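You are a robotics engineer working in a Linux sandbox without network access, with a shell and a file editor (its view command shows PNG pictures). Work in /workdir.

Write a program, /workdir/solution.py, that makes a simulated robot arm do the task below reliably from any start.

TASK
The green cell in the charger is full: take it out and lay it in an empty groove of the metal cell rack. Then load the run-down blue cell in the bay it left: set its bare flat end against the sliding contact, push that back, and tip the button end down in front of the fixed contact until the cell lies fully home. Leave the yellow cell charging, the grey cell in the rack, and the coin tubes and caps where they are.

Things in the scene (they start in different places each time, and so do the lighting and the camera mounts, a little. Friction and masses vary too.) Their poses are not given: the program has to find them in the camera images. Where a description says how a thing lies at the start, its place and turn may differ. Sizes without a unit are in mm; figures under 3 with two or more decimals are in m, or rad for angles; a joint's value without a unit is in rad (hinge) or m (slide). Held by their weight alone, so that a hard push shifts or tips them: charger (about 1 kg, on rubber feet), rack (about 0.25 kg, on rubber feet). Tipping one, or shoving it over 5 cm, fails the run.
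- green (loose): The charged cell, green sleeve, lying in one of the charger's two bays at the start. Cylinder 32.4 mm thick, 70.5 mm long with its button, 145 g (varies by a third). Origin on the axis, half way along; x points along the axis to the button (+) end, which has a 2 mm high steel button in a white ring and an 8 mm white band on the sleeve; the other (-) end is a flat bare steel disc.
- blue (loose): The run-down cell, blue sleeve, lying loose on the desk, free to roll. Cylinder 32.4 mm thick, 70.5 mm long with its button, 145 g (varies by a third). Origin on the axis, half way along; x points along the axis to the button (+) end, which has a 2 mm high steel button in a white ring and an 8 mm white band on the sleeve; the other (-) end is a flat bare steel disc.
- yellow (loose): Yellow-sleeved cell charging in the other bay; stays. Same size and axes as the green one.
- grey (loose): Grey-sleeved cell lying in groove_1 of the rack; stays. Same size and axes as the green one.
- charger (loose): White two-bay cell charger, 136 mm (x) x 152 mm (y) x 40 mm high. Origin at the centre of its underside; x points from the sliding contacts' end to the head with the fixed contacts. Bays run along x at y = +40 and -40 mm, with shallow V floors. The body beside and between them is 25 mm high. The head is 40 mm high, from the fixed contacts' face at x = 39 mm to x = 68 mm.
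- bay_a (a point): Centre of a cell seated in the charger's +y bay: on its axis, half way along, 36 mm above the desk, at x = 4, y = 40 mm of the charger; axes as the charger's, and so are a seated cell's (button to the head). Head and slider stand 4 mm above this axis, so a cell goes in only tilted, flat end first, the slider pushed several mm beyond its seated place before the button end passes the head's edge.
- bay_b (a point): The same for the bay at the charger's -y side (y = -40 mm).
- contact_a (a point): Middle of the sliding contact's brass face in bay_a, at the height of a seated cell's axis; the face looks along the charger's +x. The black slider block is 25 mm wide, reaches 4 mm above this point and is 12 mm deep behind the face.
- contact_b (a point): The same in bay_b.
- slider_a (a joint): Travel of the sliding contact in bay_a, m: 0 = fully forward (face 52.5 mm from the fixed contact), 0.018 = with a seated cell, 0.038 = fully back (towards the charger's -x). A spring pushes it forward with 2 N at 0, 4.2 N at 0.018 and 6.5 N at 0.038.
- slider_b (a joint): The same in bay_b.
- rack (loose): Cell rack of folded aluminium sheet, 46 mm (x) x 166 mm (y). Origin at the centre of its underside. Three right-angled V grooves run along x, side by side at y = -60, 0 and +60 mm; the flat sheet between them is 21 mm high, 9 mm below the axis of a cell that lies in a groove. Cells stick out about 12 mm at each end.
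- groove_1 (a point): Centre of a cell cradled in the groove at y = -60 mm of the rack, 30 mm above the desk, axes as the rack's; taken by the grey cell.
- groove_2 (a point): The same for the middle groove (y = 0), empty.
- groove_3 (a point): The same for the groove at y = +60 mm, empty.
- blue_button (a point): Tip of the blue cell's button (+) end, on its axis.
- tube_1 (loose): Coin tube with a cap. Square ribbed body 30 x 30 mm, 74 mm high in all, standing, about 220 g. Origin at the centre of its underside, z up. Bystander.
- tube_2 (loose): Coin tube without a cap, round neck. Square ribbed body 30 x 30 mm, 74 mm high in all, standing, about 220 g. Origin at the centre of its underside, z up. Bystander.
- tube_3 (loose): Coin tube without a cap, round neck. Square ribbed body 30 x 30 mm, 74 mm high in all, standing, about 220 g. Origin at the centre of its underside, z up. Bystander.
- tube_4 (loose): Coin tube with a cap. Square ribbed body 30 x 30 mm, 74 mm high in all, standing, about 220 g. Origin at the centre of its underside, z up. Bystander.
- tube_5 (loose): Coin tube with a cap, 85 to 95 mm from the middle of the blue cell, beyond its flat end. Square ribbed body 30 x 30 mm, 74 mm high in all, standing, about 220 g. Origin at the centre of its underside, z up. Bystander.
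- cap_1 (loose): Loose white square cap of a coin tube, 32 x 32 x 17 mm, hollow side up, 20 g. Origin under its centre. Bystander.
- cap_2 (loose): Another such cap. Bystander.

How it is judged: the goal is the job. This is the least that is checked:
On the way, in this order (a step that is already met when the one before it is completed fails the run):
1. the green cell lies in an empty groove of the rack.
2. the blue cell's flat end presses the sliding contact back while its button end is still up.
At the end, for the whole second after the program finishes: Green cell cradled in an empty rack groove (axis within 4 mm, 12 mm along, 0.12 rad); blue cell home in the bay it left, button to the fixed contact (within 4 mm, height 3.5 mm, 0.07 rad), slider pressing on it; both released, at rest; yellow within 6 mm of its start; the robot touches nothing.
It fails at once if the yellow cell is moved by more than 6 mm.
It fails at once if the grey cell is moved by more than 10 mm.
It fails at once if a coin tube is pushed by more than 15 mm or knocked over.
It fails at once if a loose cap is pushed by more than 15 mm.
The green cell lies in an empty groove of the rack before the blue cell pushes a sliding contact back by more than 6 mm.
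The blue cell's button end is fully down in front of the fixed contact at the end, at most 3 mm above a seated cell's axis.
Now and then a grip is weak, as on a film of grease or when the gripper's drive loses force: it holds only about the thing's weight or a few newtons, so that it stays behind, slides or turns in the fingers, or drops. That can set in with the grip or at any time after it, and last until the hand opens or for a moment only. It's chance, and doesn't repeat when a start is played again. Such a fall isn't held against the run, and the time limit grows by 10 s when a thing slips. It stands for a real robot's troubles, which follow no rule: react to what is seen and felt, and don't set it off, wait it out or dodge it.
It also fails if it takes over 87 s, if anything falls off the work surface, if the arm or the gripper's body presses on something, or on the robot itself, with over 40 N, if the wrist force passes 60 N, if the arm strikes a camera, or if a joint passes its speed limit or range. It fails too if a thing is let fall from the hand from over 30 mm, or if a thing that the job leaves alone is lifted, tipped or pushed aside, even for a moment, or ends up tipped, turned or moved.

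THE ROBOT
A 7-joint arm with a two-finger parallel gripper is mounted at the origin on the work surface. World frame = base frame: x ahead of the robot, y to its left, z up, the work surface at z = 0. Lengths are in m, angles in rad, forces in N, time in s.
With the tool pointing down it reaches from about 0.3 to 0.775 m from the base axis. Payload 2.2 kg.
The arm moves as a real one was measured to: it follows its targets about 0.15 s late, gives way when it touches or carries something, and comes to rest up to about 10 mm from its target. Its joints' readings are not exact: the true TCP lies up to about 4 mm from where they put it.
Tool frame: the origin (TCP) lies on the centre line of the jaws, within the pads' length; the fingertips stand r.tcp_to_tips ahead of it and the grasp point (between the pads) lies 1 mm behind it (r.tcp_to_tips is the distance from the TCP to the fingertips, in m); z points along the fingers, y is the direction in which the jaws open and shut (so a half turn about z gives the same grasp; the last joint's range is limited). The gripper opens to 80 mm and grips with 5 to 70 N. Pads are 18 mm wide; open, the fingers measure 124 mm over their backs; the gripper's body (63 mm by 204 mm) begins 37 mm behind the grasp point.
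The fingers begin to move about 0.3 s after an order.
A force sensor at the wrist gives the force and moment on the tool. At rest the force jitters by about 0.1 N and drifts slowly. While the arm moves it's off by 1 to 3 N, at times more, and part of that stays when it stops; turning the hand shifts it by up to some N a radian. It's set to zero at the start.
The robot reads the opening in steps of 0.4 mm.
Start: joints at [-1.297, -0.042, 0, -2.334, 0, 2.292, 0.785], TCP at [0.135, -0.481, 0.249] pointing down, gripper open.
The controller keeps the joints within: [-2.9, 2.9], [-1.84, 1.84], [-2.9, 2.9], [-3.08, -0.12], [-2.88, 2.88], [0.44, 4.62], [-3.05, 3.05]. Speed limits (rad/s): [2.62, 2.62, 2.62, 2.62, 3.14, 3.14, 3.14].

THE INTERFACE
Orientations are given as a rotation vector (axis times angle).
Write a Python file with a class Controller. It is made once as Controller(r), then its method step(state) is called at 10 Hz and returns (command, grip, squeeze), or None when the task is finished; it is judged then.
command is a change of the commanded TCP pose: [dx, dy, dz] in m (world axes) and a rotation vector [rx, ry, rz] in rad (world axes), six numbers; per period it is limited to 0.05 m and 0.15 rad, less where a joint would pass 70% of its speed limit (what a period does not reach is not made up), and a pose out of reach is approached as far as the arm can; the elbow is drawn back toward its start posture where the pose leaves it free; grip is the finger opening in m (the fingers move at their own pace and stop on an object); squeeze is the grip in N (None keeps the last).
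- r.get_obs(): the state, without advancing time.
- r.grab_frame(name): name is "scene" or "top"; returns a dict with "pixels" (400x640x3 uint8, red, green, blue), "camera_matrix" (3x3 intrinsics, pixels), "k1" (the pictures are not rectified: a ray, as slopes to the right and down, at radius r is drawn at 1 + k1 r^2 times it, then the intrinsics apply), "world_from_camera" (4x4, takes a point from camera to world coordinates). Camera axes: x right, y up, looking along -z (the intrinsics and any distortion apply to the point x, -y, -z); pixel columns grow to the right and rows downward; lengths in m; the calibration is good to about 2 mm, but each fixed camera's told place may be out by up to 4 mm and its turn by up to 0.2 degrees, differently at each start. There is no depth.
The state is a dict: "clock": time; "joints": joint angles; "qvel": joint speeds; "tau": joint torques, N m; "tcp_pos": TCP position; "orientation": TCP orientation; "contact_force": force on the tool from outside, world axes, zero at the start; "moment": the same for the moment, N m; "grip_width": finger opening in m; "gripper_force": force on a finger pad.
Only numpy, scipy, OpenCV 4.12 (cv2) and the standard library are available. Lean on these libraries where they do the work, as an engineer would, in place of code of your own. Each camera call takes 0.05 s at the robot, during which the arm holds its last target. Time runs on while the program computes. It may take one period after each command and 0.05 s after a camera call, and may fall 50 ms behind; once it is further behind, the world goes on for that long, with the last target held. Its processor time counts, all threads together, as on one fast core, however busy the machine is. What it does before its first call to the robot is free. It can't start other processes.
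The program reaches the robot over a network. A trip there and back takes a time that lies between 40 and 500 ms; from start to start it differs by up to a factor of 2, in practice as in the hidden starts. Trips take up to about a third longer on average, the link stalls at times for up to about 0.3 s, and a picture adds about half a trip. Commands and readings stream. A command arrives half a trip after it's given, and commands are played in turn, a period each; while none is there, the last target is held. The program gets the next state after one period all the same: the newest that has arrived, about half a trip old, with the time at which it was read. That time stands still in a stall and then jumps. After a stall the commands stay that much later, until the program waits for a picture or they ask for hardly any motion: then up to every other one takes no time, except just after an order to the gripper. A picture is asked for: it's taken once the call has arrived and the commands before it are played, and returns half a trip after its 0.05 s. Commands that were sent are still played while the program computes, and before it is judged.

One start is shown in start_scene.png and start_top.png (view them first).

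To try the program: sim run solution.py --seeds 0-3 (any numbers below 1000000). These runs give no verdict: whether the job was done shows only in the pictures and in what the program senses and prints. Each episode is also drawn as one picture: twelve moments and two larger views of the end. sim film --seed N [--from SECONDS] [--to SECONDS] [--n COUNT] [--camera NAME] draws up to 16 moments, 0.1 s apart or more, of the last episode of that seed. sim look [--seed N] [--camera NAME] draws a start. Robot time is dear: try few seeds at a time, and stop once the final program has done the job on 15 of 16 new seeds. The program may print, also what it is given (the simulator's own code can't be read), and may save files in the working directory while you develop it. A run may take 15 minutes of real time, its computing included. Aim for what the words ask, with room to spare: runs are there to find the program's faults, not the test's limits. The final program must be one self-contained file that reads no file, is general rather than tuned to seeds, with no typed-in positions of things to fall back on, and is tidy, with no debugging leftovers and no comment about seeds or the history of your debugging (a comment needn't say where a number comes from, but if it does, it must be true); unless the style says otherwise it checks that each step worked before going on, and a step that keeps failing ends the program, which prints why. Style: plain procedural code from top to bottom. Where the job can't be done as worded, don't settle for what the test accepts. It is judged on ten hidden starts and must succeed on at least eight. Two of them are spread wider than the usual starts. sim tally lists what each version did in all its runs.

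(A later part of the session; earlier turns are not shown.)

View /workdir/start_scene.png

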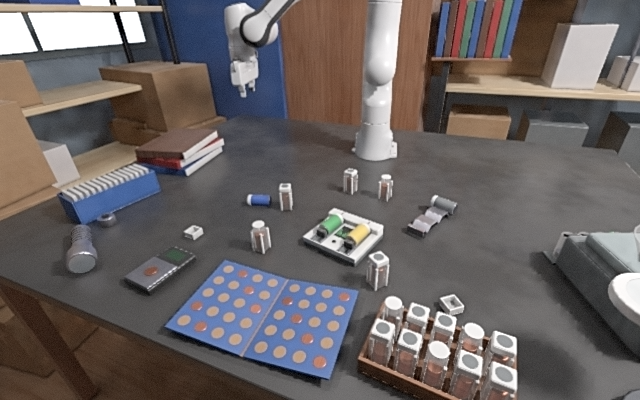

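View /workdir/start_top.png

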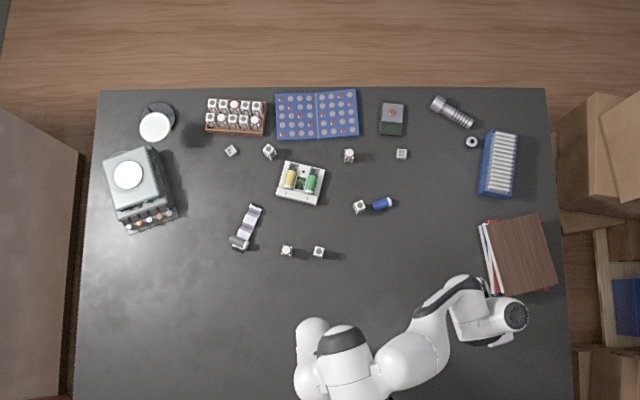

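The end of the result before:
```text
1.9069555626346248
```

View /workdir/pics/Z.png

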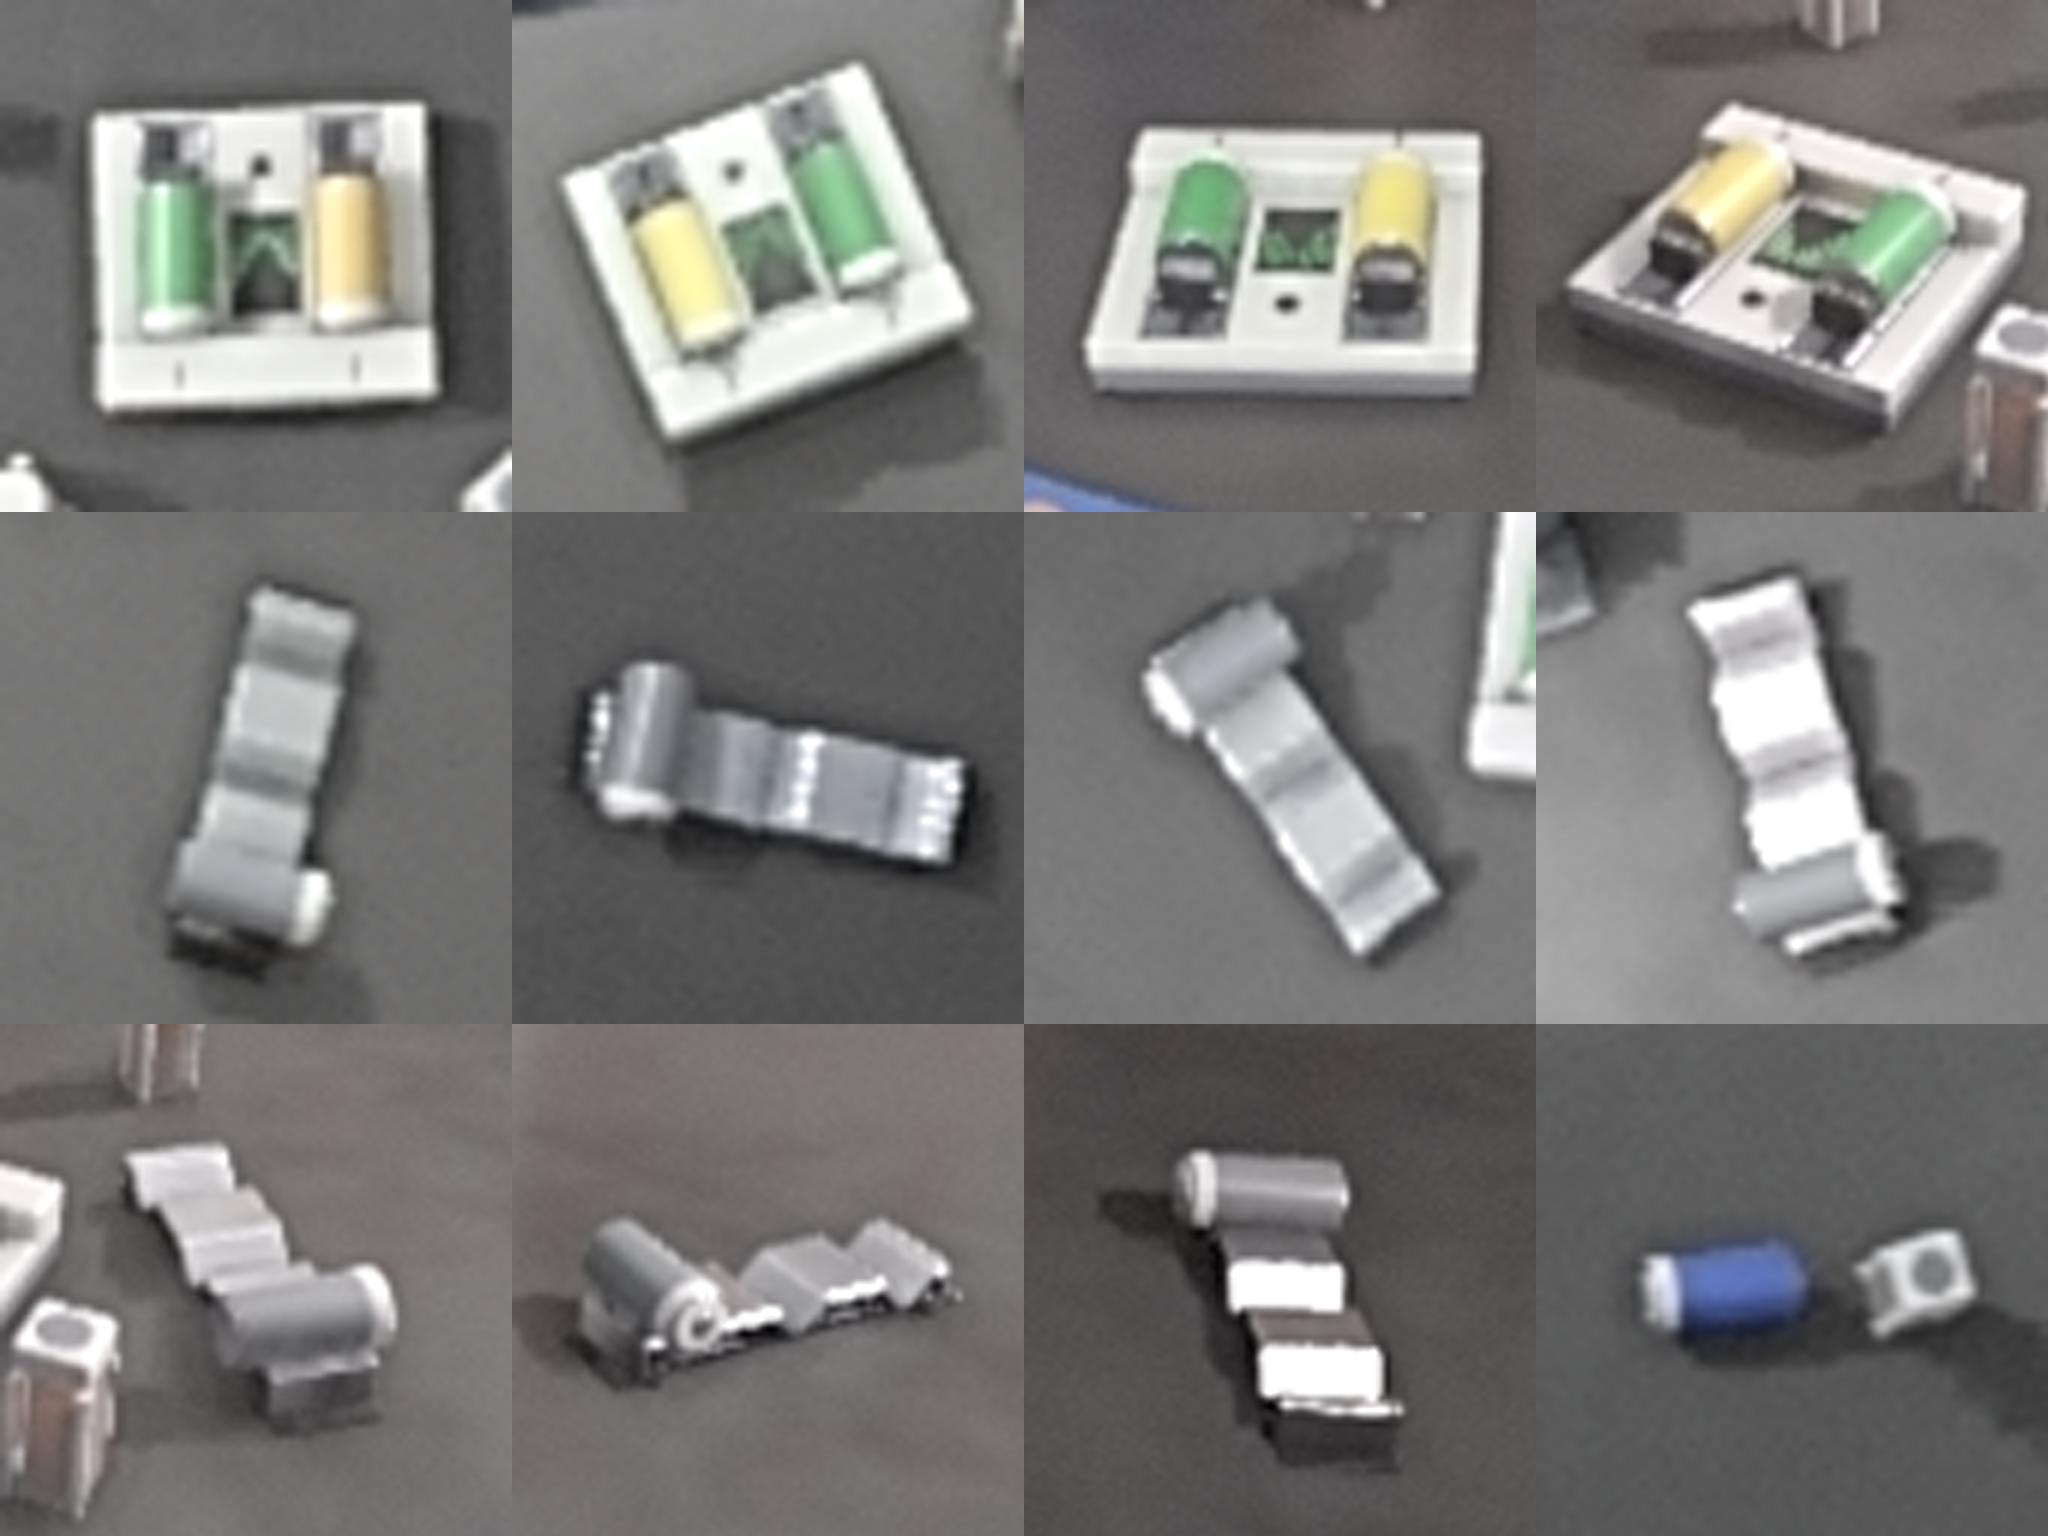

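```bash
cd /workdir; cat > dev/col.py <<'E'
import pickle,cv2,numpy as np
rows=[]
for s in (1,6,9,15):
    fr=pickle.load(open(f'/workdir/data/s{s}.pkl','rb'))[1][0]
    row=[]
    for n,sl in(('top',np.s_[90:290,150:470]),('scene',np.s_[130:330,190:510])):
        im=fr[n]['pixels'].astype(np.float32)[sl]
        r,g,b=im[...,0],im[...,1],im[...,2]; m=im.max(2)+20
        c=np.dstack([(b-np.maximum(r,g))/m,(g-np.maximum(r,b))/m,(np.minimum(r,g)-b)/m])
        print(s,n,c.reshape(-1,3).max(0))
        row.append(cv2.resize(np.clip(c*500,0,255).astype(np.uint8),None,fx=2.5,fy=2.5,interpolation=cv2.INTER_NEAREST))
    rows.append(np.hstack(row))
cv2.imwrite('/workdir/pics/Z.png',np.vstack(rows))
E
python3 dev/col.py
```

View /workdir/pics/Z.png

```text
1 top [0.32489452 0.23255815 0.28      ]
1 scene [0.39330545 0.285      0.33846155]
6 top [0.34054053 0.21917808 0.2605364 ]
6 scene [0.3821138  0.23148148 0.27238807]
9 top [0.32142857 0.23030303 0.23293173]
9 scene [0.36363637 0.2857143  0.30769232]
15 top [0.31799164 0.19858156 0.25306123]
15 scene [0.36888888 0.26804122 0.33333334]
```

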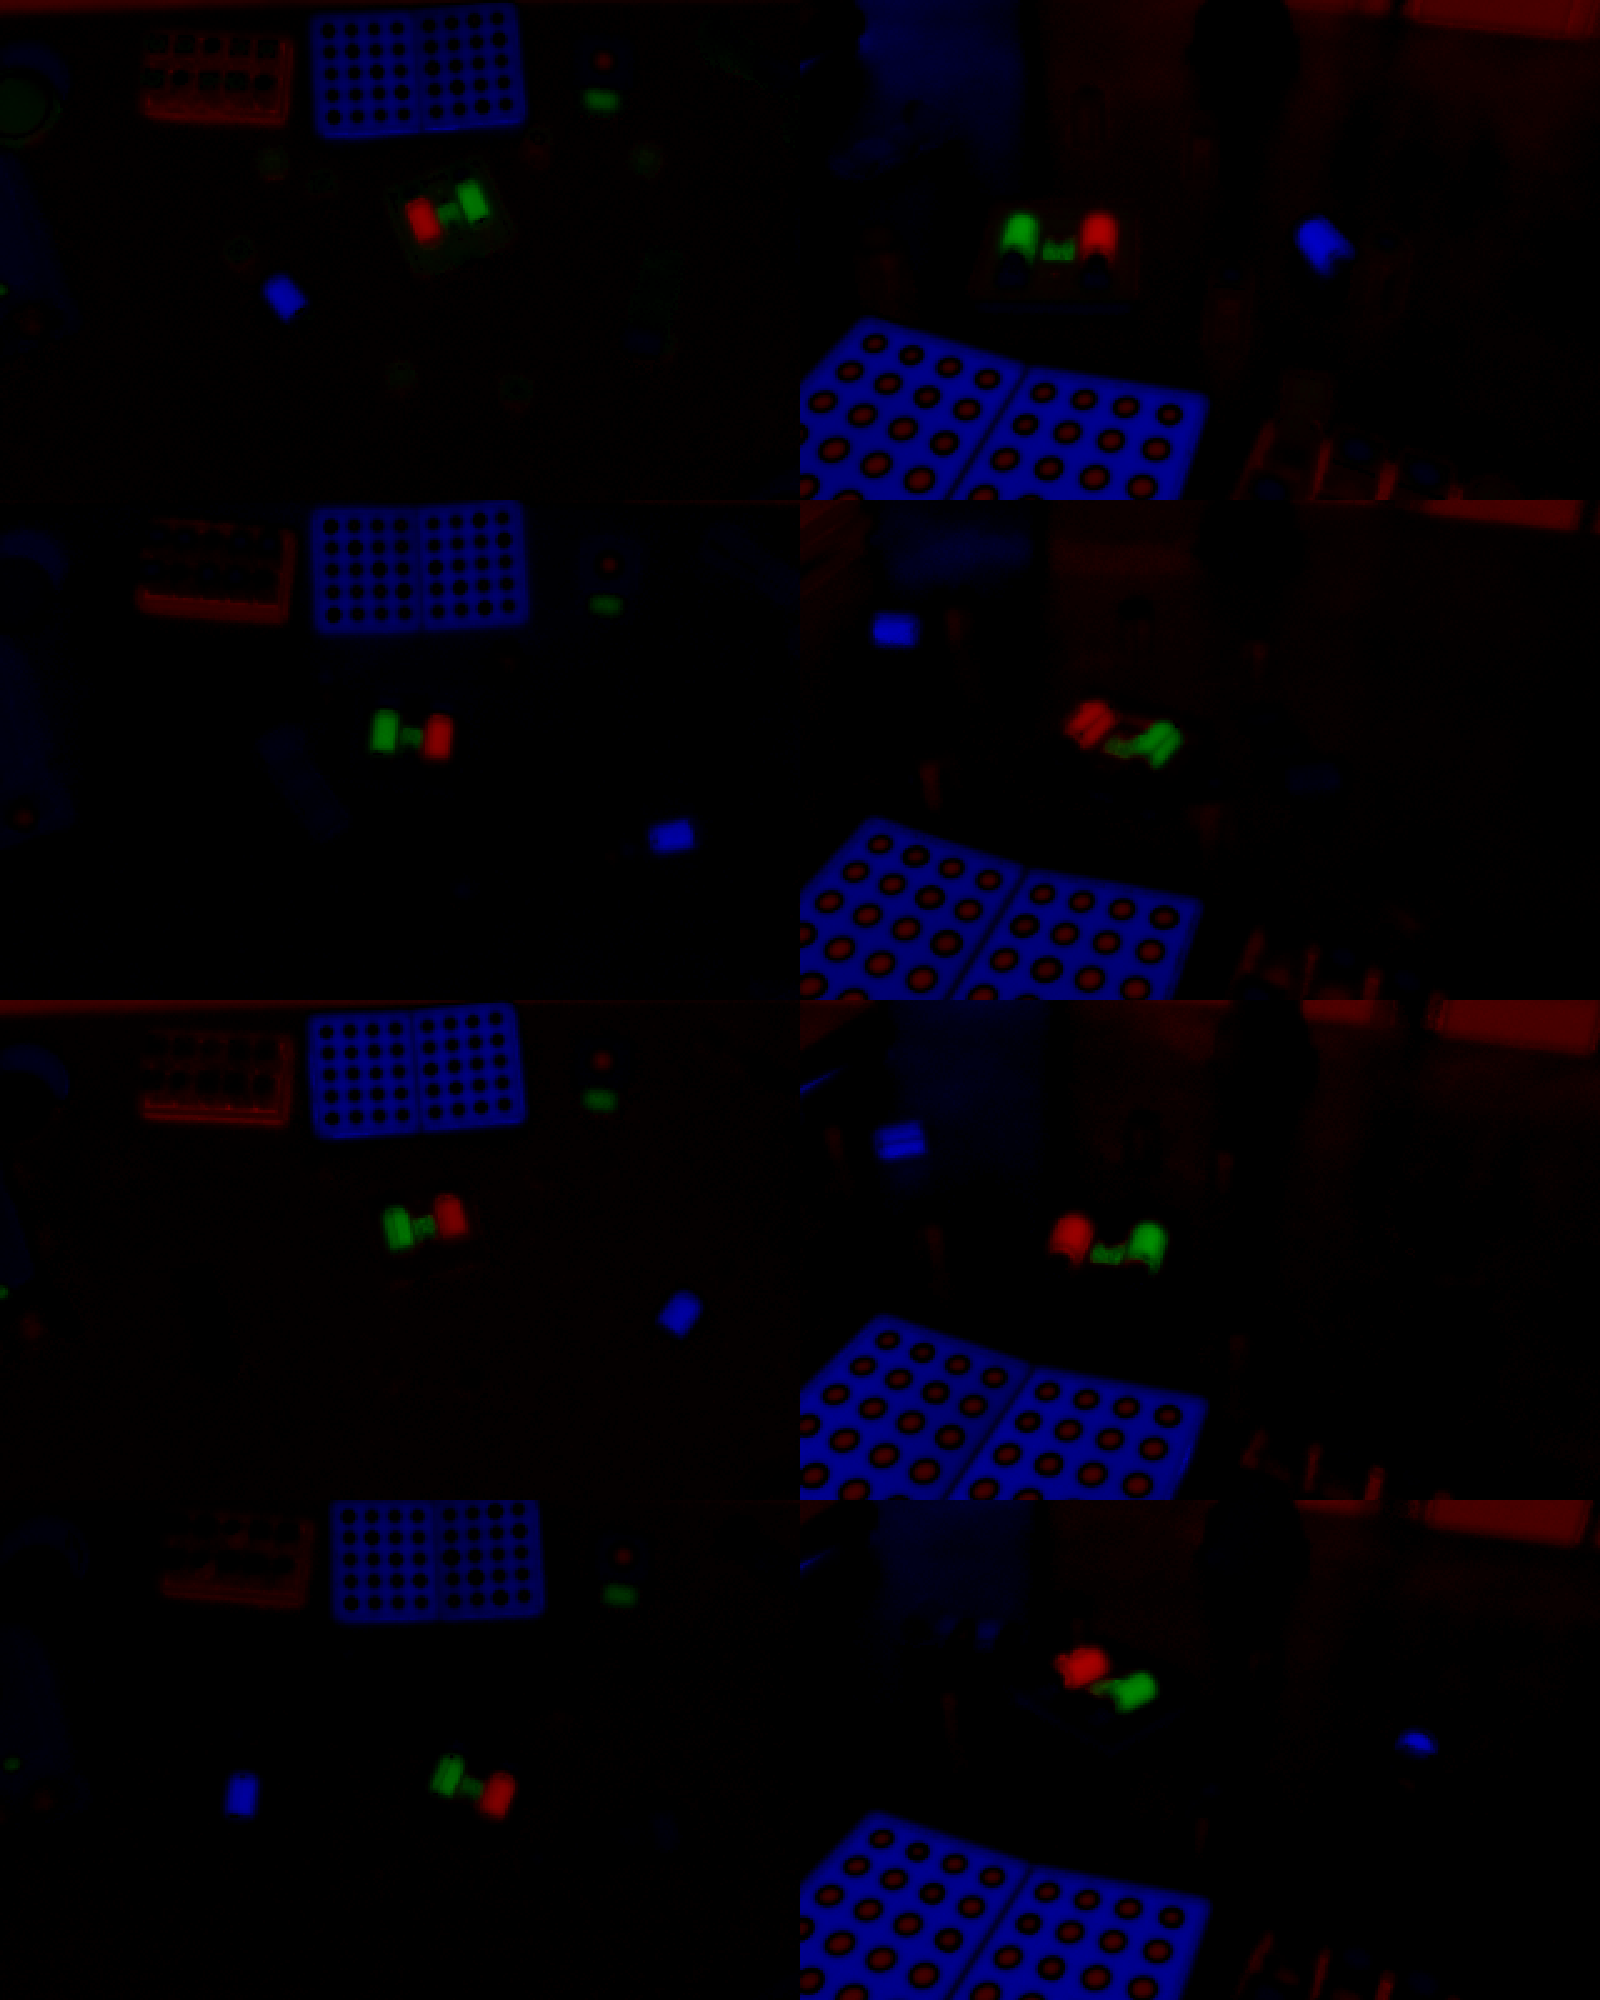

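```bash
cd /workdir; cat > dev/vision.py <<'E'
import cv2
import numpy as np
from scipy import ndimage, optimize, special
from scipy.spatial.transform import Rotation

cv2.setNumThreads(1)
UP = np.array([0.0, 0.0, 1.0])

# Cell, along its axis from its middle (+ is the button end).
CELL_R = 0.0162
CELL_FLAT, CELL_BAND, CELL_SHOULDER = -0.03525, 0.02525, 0.03325
# Charger and rack, in their own frames.
BAY_X, BAY_Y, BAY_Z = 0.004, 0.040, 0.036
GROOVE_Y, GROOVE_Z, RACK_TOP = 0.060, 0.030, 0.021
TUBE_TOP, CAP_TOP = 0.074, 0.017

# Plan views cover the arm's reach in front of the base.
PLAN_STEP = 0.003
PLAN_X, PLAN_Y = np.meshgrid(np.arange(0.12, 0.88, PLAN_STEP), np.arange(-0.66, 0.66, PLAN_STEP), indexing="ij")
PLAN_REACH = (np.hypot(PLAN_X, PLAN_Y) > 0.22) & (np.hypot(PLAN_X, PLAN_Y) < 0.80)

# Linear colour measures that are high on a sleeve and zero on anything grey.
SLEEVE = {"green": (-0.6, 1.0, -0.4), "yellow": (0.6, 0.4, -1.0), "blue": (-0.5, -0.5, 1.0)}


class Failure(Exception):
    """A step that cannot be completed; the message says why."""


# ---------------------------------------------------------------- geometry

def turn(yaw, pitch=0.0):
    """Frame whose x axis heads along yaw and is raised by pitch."""
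    c, s, cp, sp = np.cos(yaw), np.sin(yaw), np.cos(pitch), np.sin(pitch)
    return np.array([[c * cp, -s, -c * sp], [s * cp, c, -s * sp], [sp, 0.0, cp]])


def wrap(angle, period=2 * np.pi):
    return (angle + period / 2) % period - period / 2


def to_world(place, points):
    """Points of a thing that stands on the desk at place = (x, y, yaw)."""
    return np.asarray(points, float) @ turn(place[2]).T + [place[0], place[1], 0.0]


def to_local(place, points):
    return (np.asarray(points, float) - [place[0], place[1], 0.0]) @ turn(place[2])


# ---------------------------------------------------------------- cameras

def camera(frame, shift=(0.0, 0.0, 0.0)):
    pose = np.asarray(frame["world_from_camera"])
    return {"rgb": frame["pixels"].astype(np.float32), "K": np.asarray(frame["camera_matrix"]),
            "k1": frame["k1"], "R": pose[:3, :3] * [1, -1, -1], "at": pose[:3, 3] + shift}


def project(cam, points):
    local = (points - cam["at"]) @ cam["R"]
    slope = local[..., :2] / local[..., 2:]
    slope = slope * (1 + cam["k1"] * (slope ** 2).sum(-1, keepdims=True))
    return slope * np.diag(cam["K"])[:2] + cam["K"][:2, 2]


def rays(cam, pixels):
    drawn = (pixels - cam["K"][:2, 2]) / np.diag(cam["K"])[:2]
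    slope = drawn
    for _ in range(5):
        slope = drawn / (1 + cam["k1"] * (slope ** 2).sum(-1, keepdims=True))
    ray = np.concatenate([slope, np.ones_like(slope[..., :1])], -1) @ cam["R"].T
    return ray / np.linalg.norm(ray, axis=-1, keepdims=True)


def sample(cam, image, points):
    """Values of an image at world points given as a 2-D array of points."""
    pixels = project(cam, points).astype(np.float32)
    return cv2.remap(image, pixels, None, cv2.INTER_LINEAR, borderMode=cv2.BORDER_REPLICATE)


def plan_points(z):
    return np.dstack([PLAN_X, PLAN_Y, np.full_like(PLAN_X, z)])


def plan_view(cam, image, z):
    """An image as it would be seen from straight above if all in it lay at height z."""
    return sample(cam, image, plan_points(z))


def plan_peak(score):
    index = np.unravel_index(np.argmax(score), score.shape)
    return np.array([PLAN_X[index], PLAN_Y[index]]), score[index]


def footprint(place, half_x, half_y):
    local = to_local(place, plan_points(0.0))
    return (abs(local[..., 0]) < half_x) & (abs(local[..., 1]) < half_y)


def standing_out(cam):
    """How much brighter than the desk around it each pixel is, from 0 to 1."""
    grey = cam["rgb"].mean(2)
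    small = cv2.resize(grey, None, fx=0.25, fy=0.25, interpolation=cv2.INTER_AREA).astype(np.uint8)
    desk = cv2.resize(cv2.medianBlur(small, 21), grey.shape[::-1]).astype(np.float32)
    return grey - desk


# ---------------------------------------------------------------- charger and rack

def box_faces(x0, x1, y0, y1, z0, z1):
    """Sides and top of a box, each listed anticlockwise as seen from outside."""
    ring = [(x0, y0), (x1, y0), (x1, y1), (x0, y1)]
    sides = [[(*a, z0), (*b, z0), (*b, z1), (*a, z1)] for a, b in zip(ring, ring[1:] + ring[:1])]
    return sides + [[(*a, z1) for a in ring]]


def cell_faces(x, y, z):
    """Sleeve, band and ends of a cell that lies along x."""
    angles = np.linspace(0, 2 * np.pi, 12, endpoint=False)
    rings = [[(x + s, y + CELL_R * np.cos(a), z + CELL_R * np.sin(a)) for a in angles]
             for s in (CELL_FLAT, CELL_BAND, CELL_SHOULDER)]
    strips = [[[a[i - 1], a[i], b[i], b[i - 1]] for i in range(12)] for a, b in zip(rings, rings[1:])]
    return [strips[0], strips[1] + [rings[2]], [rings[0][::-1]]]


def charger_model():
    """Patches of even colour, each a list of faces, in the order in which they cover each other."""
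    patches = [[f] for f in box_faces(-0.068, 0.068, -0.076, 0.076, 0.0, 0.025)]
    patches += [[f] for f in box_faces(0.039, 0.068, -0.076, 0.076, 0.025, 0.040)]
    patches.append(box_faces(-0.014, 0.033, -0.015, 0.015, 0.025, 0.025)[-1:])
    for y in (-BAY_Y, BAY_Y):
        patches.append(box_faces(-0.063, -0.020, y - 0.017, y + 0.017, 0.025, 0.025)[-1:])
        patches += cell_faces(BAY_X, y, BAY_Z)
        patches.append(box_faces(-0.0435, -0.0315, y - 0.0125, y + 0.0125, 0.025, 0.040))
    return patches


def rack_model():
    depth = RACK_TOP - (GROOVE_Z - CELL_R * np.sqrt(2))
    profile = [(-0.083, 0.0), (-0.083, RACK_TOP)]
    for y in (-GROOVE_Y, 0.0, GROOVE_Y):
        profile += [(y - depth, RACK_TOP), (y, RACK_TOP - depth), (y + depth, RACK_TOP)]
    profile += [(0.083, RACK_TOP), (0.083, 0.0)]
    faces = [[(-0.023, *a), (0.023, *a), (0.023, *b), (-0.023, *b)] for a, b in zip(profile, profile[1:])]
    faces.sort(key=lambda face: np.mean(face, 0)[2])
    return [[f] for f in faces] + cell_faces(0.0, -GROOVE_Y, GROOVE_Z)


def fit_model(cam, patches, start):
    """Place near start at which the model's patches are most even in colour, and the unevenness left."""
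    zoom = 3
    faces = [(label, np.array(face)) for label, patch in enumerate(patches, 1) for face in patch]
    eye = to_local(start, cam["at"])
    faces = [(label, f) for label, f in faces if np.cross(f[1] - f[0], f[2] - f[1]) @ (eye - f[0]) > 0]
    corners = np.vstack([f for _, f in faces])
    ends = np.cumsum([0] + [len(f) for _, f in faces])
    outline = project(cam, to_world(start, corners))
    low = np.maximum(outline.min(0).astype(int) - 6, 0)
    high = outline.max(0).astype(int) + 7
    view = cv2.resize(cam["rgb"][low[1]:high[1], low[0]:high[0]], None, fx=zoom, fy=zoom)

    def paint(place):
        drawn = (project(cam, to_world(place, corners)) - low + 0.5) * zoom - 0.5
        drawn = np.round(drawn * 16).astype(np.int32)
        labels = np.zeros(view.shape[:2], np.uint8)
        for (label, _), a, b in zip(faces, ends, ends[1:]):
            cv2.fillConvexPoly(labels, drawn[a:b], label, cv2.LINE_4, 4)
        return labels

    near = np.flatnonzero(cv2.dilate(paint(start), np.ones((8 * zoom + 1,) * 2, np.uint8)))
    colours = np.sqrt(view.reshape(-1, 3)[near].astype(float)).T.copy()
    colours -= colours.mean(1, keepdims=True)
    total = (colours ** 2).sum()

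    def unevenness(step):
        labels = paint(start + step * [0.001, 0.001, 0.015]).ravel()[near].astype(np.intp)
        count = np.maximum(np.bincount(labels), 1)
        return 1 - sum((np.bincount(labels, c) ** 2 / count).sum() for c in colours) / total

    best = np.zeros(3)
    for size in (4.0, 1.5):
        simplex = best + size * (np.vstack([np.zeros(3), np.eye(3)]) - 0.25)
        fit = optimize.minimize(unevenness, best, method="Nelder-Mead",
                                options={"initial_simplex": simplex, "xatol": 0.2, "fatol": 1.0, "maxfev": 80})
        best = fit.x
    return start + best * [0.001, 0.001, 0.015], fit.fun


def sleeve_spot(top, colour, z):
    """Middle of the most cell-like patch of a sleeve's colour in the top camera's plan view."""
    r, g, b = np.moveaxis(top["rgb"], 2, 0)
    pure = {"green": g - np.maximum(r, b), "yellow": np.minimum(r, g) - b, "blue": b - np.maximum(r, g)}[colour]
    plan = plan_view(top, np.maximum(pure, 0), z)
    score = cv2.GaussianBlur(plan, (0, 0), 0.011 / PLAN_STEP) - cv2.GaussianBlur(plan, (0, 0), 0.035 / PLAN_STEP)
    return plan_peak(score * PLAN_REACH)


def find_charger(top):
    """The charger's place and the side (+1 or -1 along its y) of the green cell's bay."""
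    green, _ = sleeve_spot(top, "green", BAY_Z + 0.01)
    yellow, _ = sleeve_spot(top, "yellow", BAY_Z + 0.01)
    across = green - yellow
    if abs(np.linalg.norm(across) - 2 * BAY_Y) > 0.015:
        raise Failure("the green and yellow cells are not seen side by side in the charger")
    fits = []
    for side in (1, -1):
        yaw = np.arctan2(across[1], across[0]) - side * np.pi / 2
        fits.append((*fit_model(top, charger_model(), np.array([*(green + yellow) / 2, yaw])), side))
    if DEBUG: print('chg', [round(f[1],3) for f in fits])
    place, _, side = min(fits, key=lambda fit: fit[1])
    return place, side


def find_rack(top, charger):
    """Searches for a pale strip of the rack's size with desk all round it, then fits the model both ways round."""
    pale = np.clip(standing_out(top) / 30, 0, 1) * (np.ptp(top["rgb"], axis=2) < 45)
    plan = plan_view(top, pale.astype(np.float32), RACK_TOP)
    plan[footprint(charger, 0.078, 0.086)] = 0
    plan = plan[::2, ::2].copy()
    reach = PLAN_REACH[::2, ::2]
    grid = np.arange(-20, 21) * 2 * PLAN_STEP
    points = np.dstack([*np.meshgrid(grid, grid, indexing="ij"), np.zeros((41, 41))])
    best = (-np.inf,)
    for yaw in np.arange(0, np.pi, np.pi / 30):
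        x, y, _ = np.moveaxis(abs(points @ turn(yaw)), 2, 0)
        inside = (x < 0.023) & (y < 0.080)
        around = (x < 0.047) & (y < 0.104) & ((x > 0.027) | (y > 0.086))
        score = cv2.filter2D(plan, -1, (inside / inside.sum() - around / around.sum()).astype(np.float32)) * reach
        i, j = np.unravel_index(np.argmax(score), score.shape)
        best = max(best, (score[i, j], PLAN_X[2 * i, 0], PLAN_Y[0, 2 * j], yaw))
    fits = [fit_model(top, rack_model(), np.array(best[1:]) + [0, 0, half]) for half in (0, np.pi)]
    if DEBUG: print('rack', round(best[0],2), [round(f[1],3) for f in fits])
    return min(fits, key=lambda fit: fit[1])[0]
DEBUG=True
E
cat > dev/tv.py <<'E'
import sys,pickle,time; sys.path.insert(0,'/workdir/dev')
from vision import *
np.set_printoptions(precision=1,suppress=True,linewidth=150)
def draw(cam,model,place,h=36,k=5):
    c=project(cam,to_world(place,[0,0,.02])).astype(int)
    im=cv2.resize(cam['rgb'][c[1]-h:c[1]+h,c[0]-h:c[0]+h,::-1].astype(np.uint8),None,fx=k,fy=k,interpolation=cv2.INTER_CUBIC)
    for p in model:
        if len(p)>6: continue
        for f in p:
            u=(project(cam,to_world(place,f))-c+h+.5)*k-.5
            cv2.polylines(im,[np.round(u*16).astype(np.int32)],True,(0,0,255),1,cv2.LINE_AA,4)
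    return im
ims=[]
for s in range(16):
    fr=pickle.load(open(f'/workdir/data/s{s}.pkl','rb'))[1]
    top,sc=camera(fr[0]['top']),camera(fr[0]['scene'])
    t=time.process_time(); ch,side=find_charger(top); t1=time.process_time(); rk=find_rack(top,ch); t2=time.process_time()
    ch2,e=fit_model(sc,charger_model(),ch); ch2,e=fit_model(sc,charger_model(),ch2); rk2,e2=fit_model(sc,rack_model(),rk+ch2-ch)
    U=[1000,1000,57.3]
    print(s,side,ch*U,(ch2-ch)*U,rk*U,(rk2-rk)*U,'t %.2f %.2f'%(t1-t,t2-t1))
    ims.append(np.hstack([draw(top,charger_model(),ch),draw(sc,charger_model(),ch2),draw(top,rack_model(),rk)]))
cv2.imwrite('/workdir/pics/Z.png',np.vstack([np.hstack(ims[i:i+2]) for i in range(0,12,2)]))
E
OMP_NUM_THREADS=1 python3 dev/tv.py
```

View /workdir/pics/Z.png

```text
chg [np.float64(0.207), np.float64(0.346)]
rack 0.86 [np.float64(0.317), np.float64(0.258)]
0 1 [ 592.7  -60.3 -202.5] [-12.6  -6.7   0.7] [406.9 438.8 286.8] [-16.5  -1.5   0.4] t 0.13 0.62
chg [np.float64(0.23), np.float64(0.339)]
rack 0.79 [np.float64(0.389), np.float64(0.274)]
1 1 [ 625.5  -16.7 -159.4] [ 7.1 -6.7 -0.3] [ 482.1 -317.8  254.4] [ 9.4 -2.3  2. ] t 0.13 0.61
chg [np.float64(0.216), np.float64(0.343)]
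rack 0.88 [np.float64(0.373), np.float64(0.171)]
2 1 [ 542.7  -14.4 -199. ] [-3.4  2.8  0.1] [ 433.1 -429.   321.6] [-2.2  7.1 -0.8] t 0.12 0.59
chg [np.float64(0.352), np.float64(0.246)]
rack 0.87 [np.float64(0.194), np.float64(0.33)]
3 -1 [464.4  70.1 183.5] [ 1.3  3.7 -0.3] [ 382.2 -319.6   69.9] [-0.7  5.7 -2.7] t 0.13 0.58
chg [np.float64(0.222), np.float64(0.36)]
rack 0.9 [np.float64(0.339), np.float64(0.167)]
4 1 [ 595.2   -8.5 -199.7] [-1.5 -0.6  0.5] [ 393.2 -311.7  242.8] [3.4 1.1 1.5] t 0.14 0.65
chg [np.float64(0.249), np.float64(0.36)]
rack 0.77 [np.float64(0.278), np.float64(0.394)]
5 1 [ 570.4   11.9 -190.3] [-0.6 -2.2 -0.4] [540.1 392.7  63.1] [-3.2 -1.6 -2.1] t 0.10 0.57
chg [np.float64(0.33), np.float64(0.194)]
rack 0.91 [np.float64(0.168), np.float64(0.333)]
6 -1 [593.8  25.5 174.1] [3.2 1.4 0.1] [527.8 190.  126.3] [ 0.8  1.  -0.3] t 0.12 0.57
chg [np.float64(0.348), np.float64(0.218)]
rack 0.87 [np.float64(0.276), np.float64(0.366)]
7 -1 [554.6 -39.8 167.3] [-3.3  0.9 -0.3] [417.1 265.5  44.1] [-2.6  2.6 -3. ] t 0.11 0.56
chg [np.float64(0.355), np.float64(0.256)]
rack 0.87 [np.float64(0.276), np.float64(0.405)]
8 -1 [480.3 125.1 192.7] [ 5.9  2.2 -0.1] [423.7 321.1  37.3] [ 8.5  1.  -1.6] t 0.11 0.57
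chg [np.float64(0.332), np.float64(0.238)]
rack 0.8 [np.float64(0.38), np.float64(0.301)]
9 -1 [617.9  12.1 192.2] [-6.6  1.3  0.2] [487.7 340.5 287.9] [-9.5 -0.5 -0.5] t 0.12 0.57
chg [np.float64(0.368), np.float64(0.23)]
rack 0.85 [np.float64(0.389), np.float64(0.287)]
10 -1 [601.2  97.7 163.4] [1.9 3.2 0.2] [432.5 329.5 229.5] [3.1 2.7 1.7] t 0.11 0.59
chg [np.float64(0.242), np.float64(0.367)]
rack 0.85 [np.float64(0.229), np.float64(0.386)]
11 1 [ 576.7   -4.  -202. ] [ 2.4 -2.1  0.3] [ 384.9 -367.7  113.5] [ 2.3 -2.8 -0.8] t 0.12 0.60
chg [np.float64(0.36), np.float64(0.243)]
rack 0.85 [np.float64(0.34), np.float64(0.211)]
12 -1 [594.5  57.4 164.9] [ 3.5  1.1 -0.6] [ 382.  -306.2  273.6] [1.2 1.7 1.2] t 0.12 0.58
chg [np.float64(0.223), np.float64(0.33)]
rack 0.88 [np.float64(0.189), np.float64(0.32)]
13 1 [ 550.6  -73.6 -191.3] [-6.8 -0.  -0.2] [ 460.5 -374.4  112.3] [-7.5 -1.1 -2. ] t 0.11 0.58
chg [np.float64(0.346), np.float64(0.232)]
rack 0.86 [np.float64(0.235), np.float64(0.407)]
14 -1 [503.8 115.7 196.4] [ 3.6 -1.6 -0.1] [ 369.7 -297.   168.9] [4.7 0.2 0.7] t 0.12 0.62
chg [np.float64(0.334), np.float64(0.217)]
rack 0.88 [np.float64(0.156), np.float64(0.347)]
15 -1 [500.4 -36.3 159. ] [ 4.4 -0.  -0.3] [ 432.2 -262.5   13.3] [ 6.5 -0.2 -2.9] t 0.11 0.60
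```

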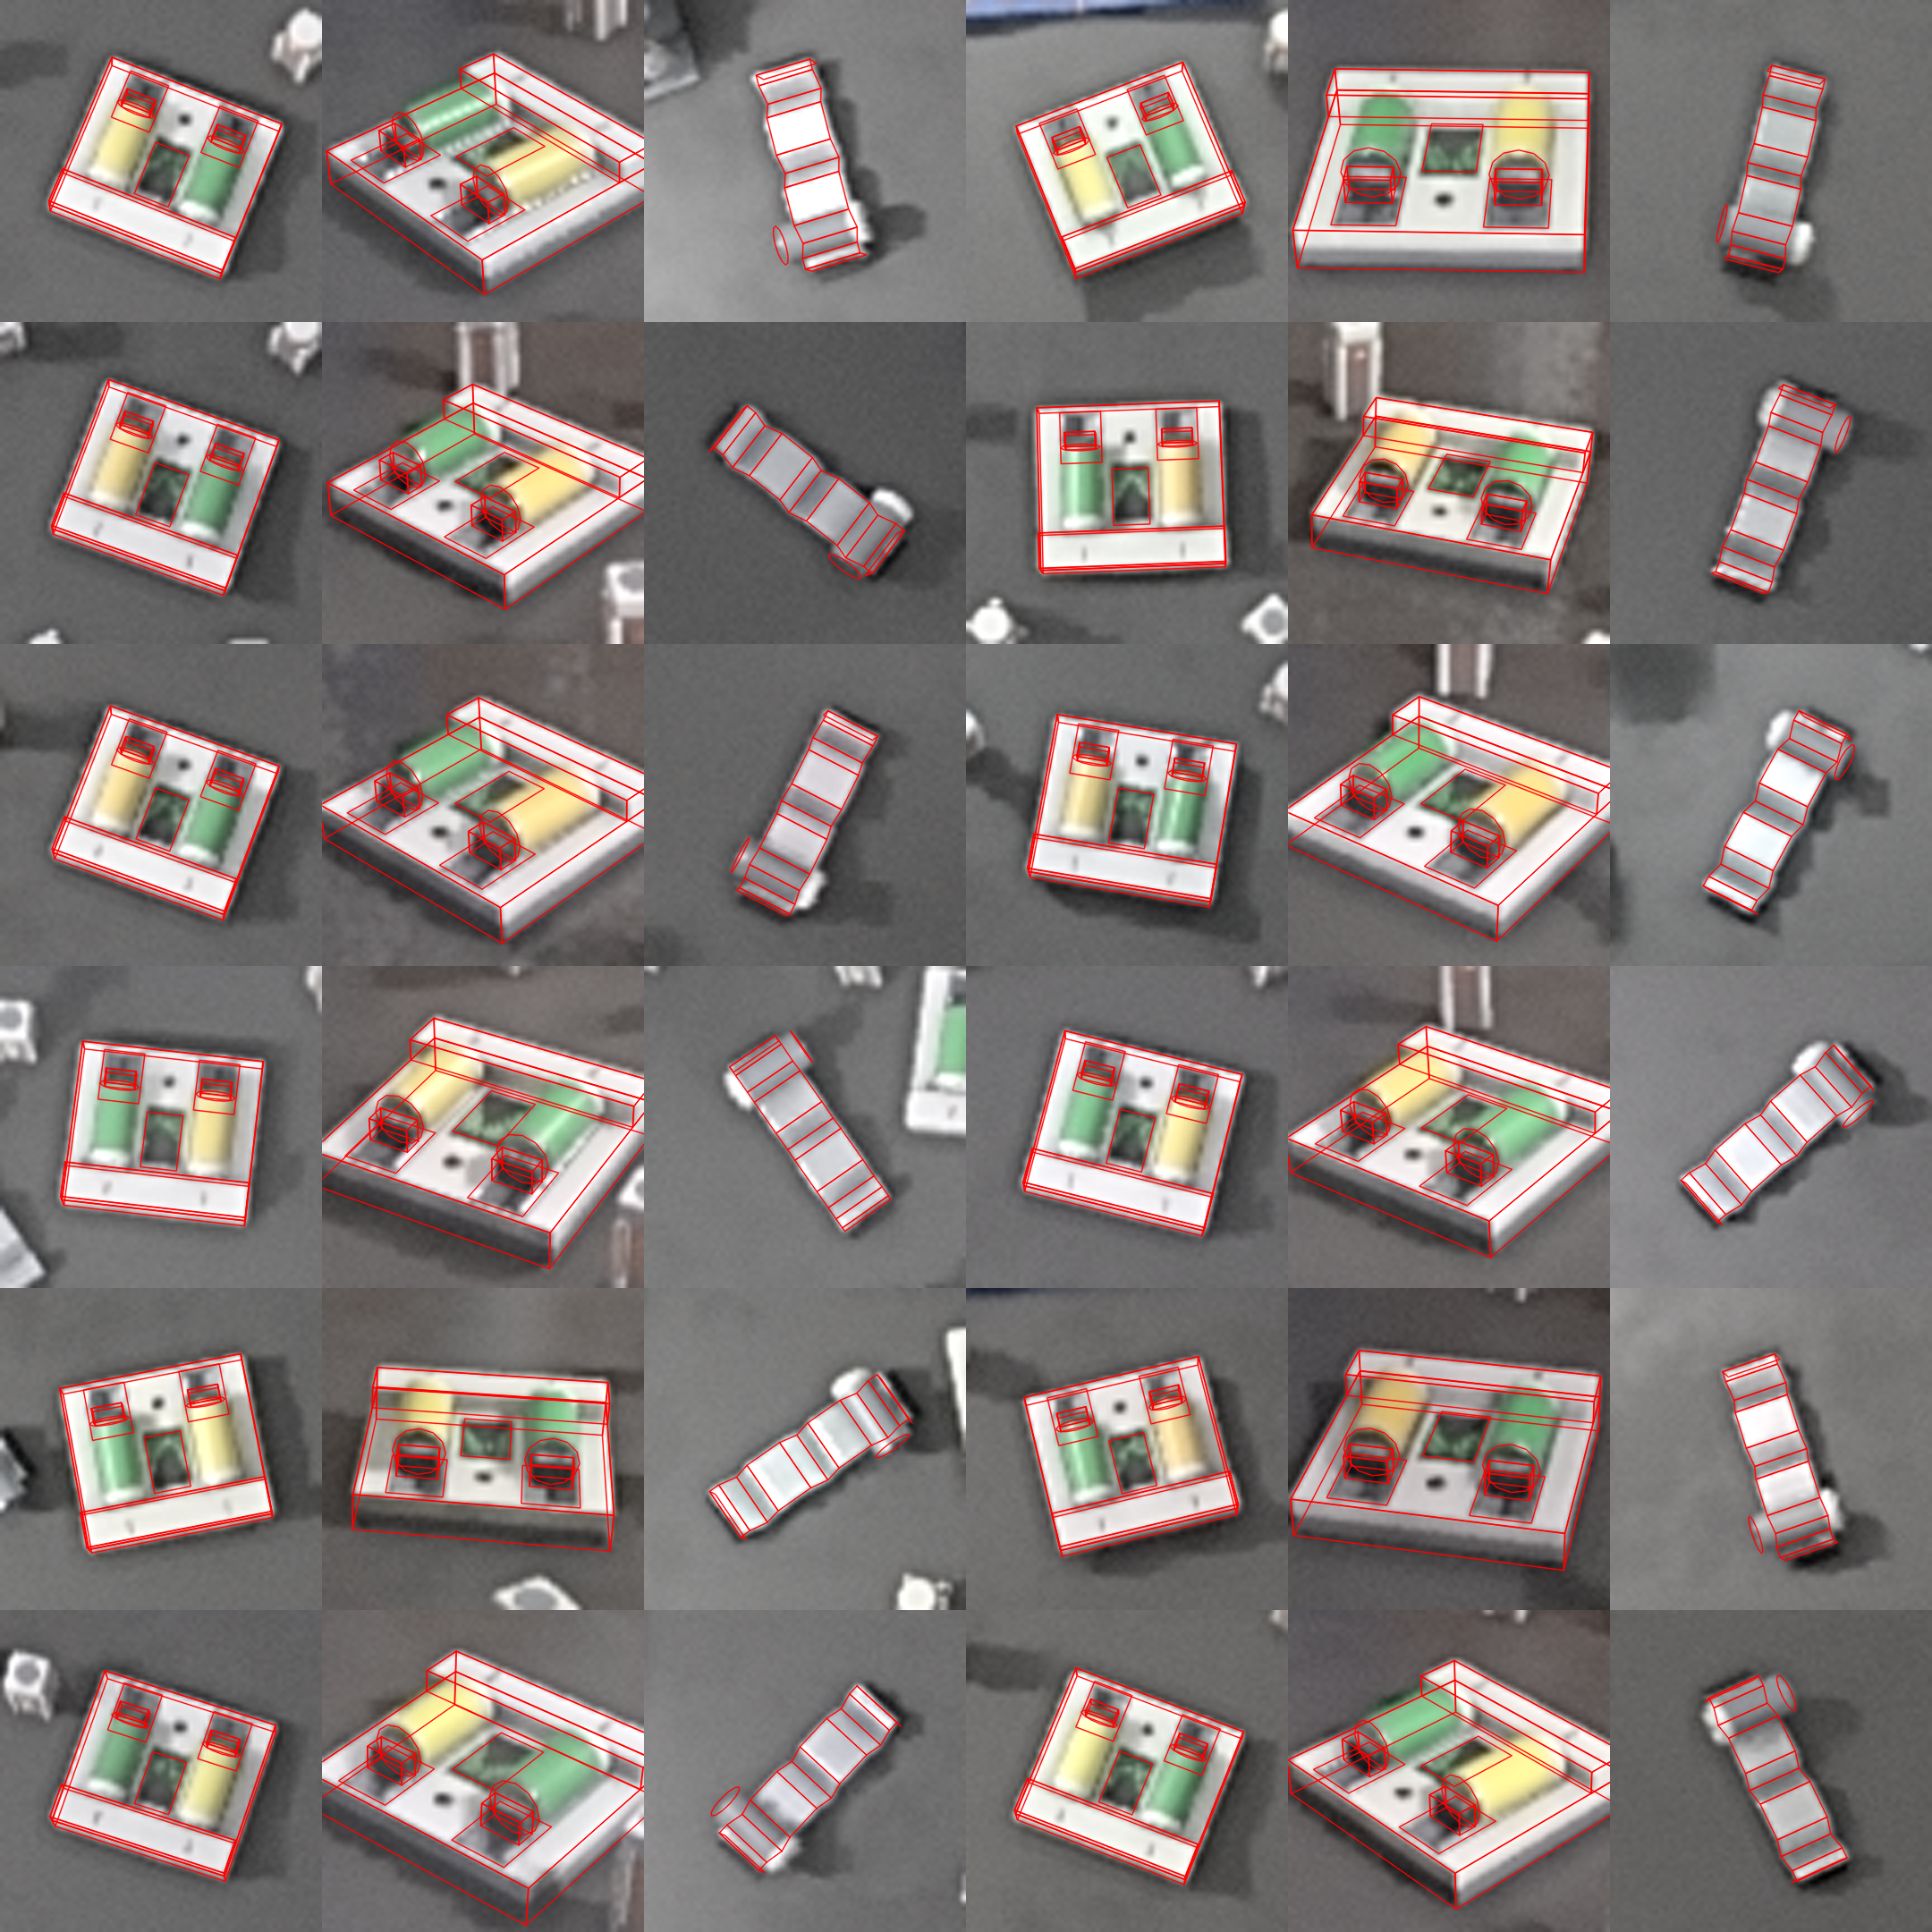

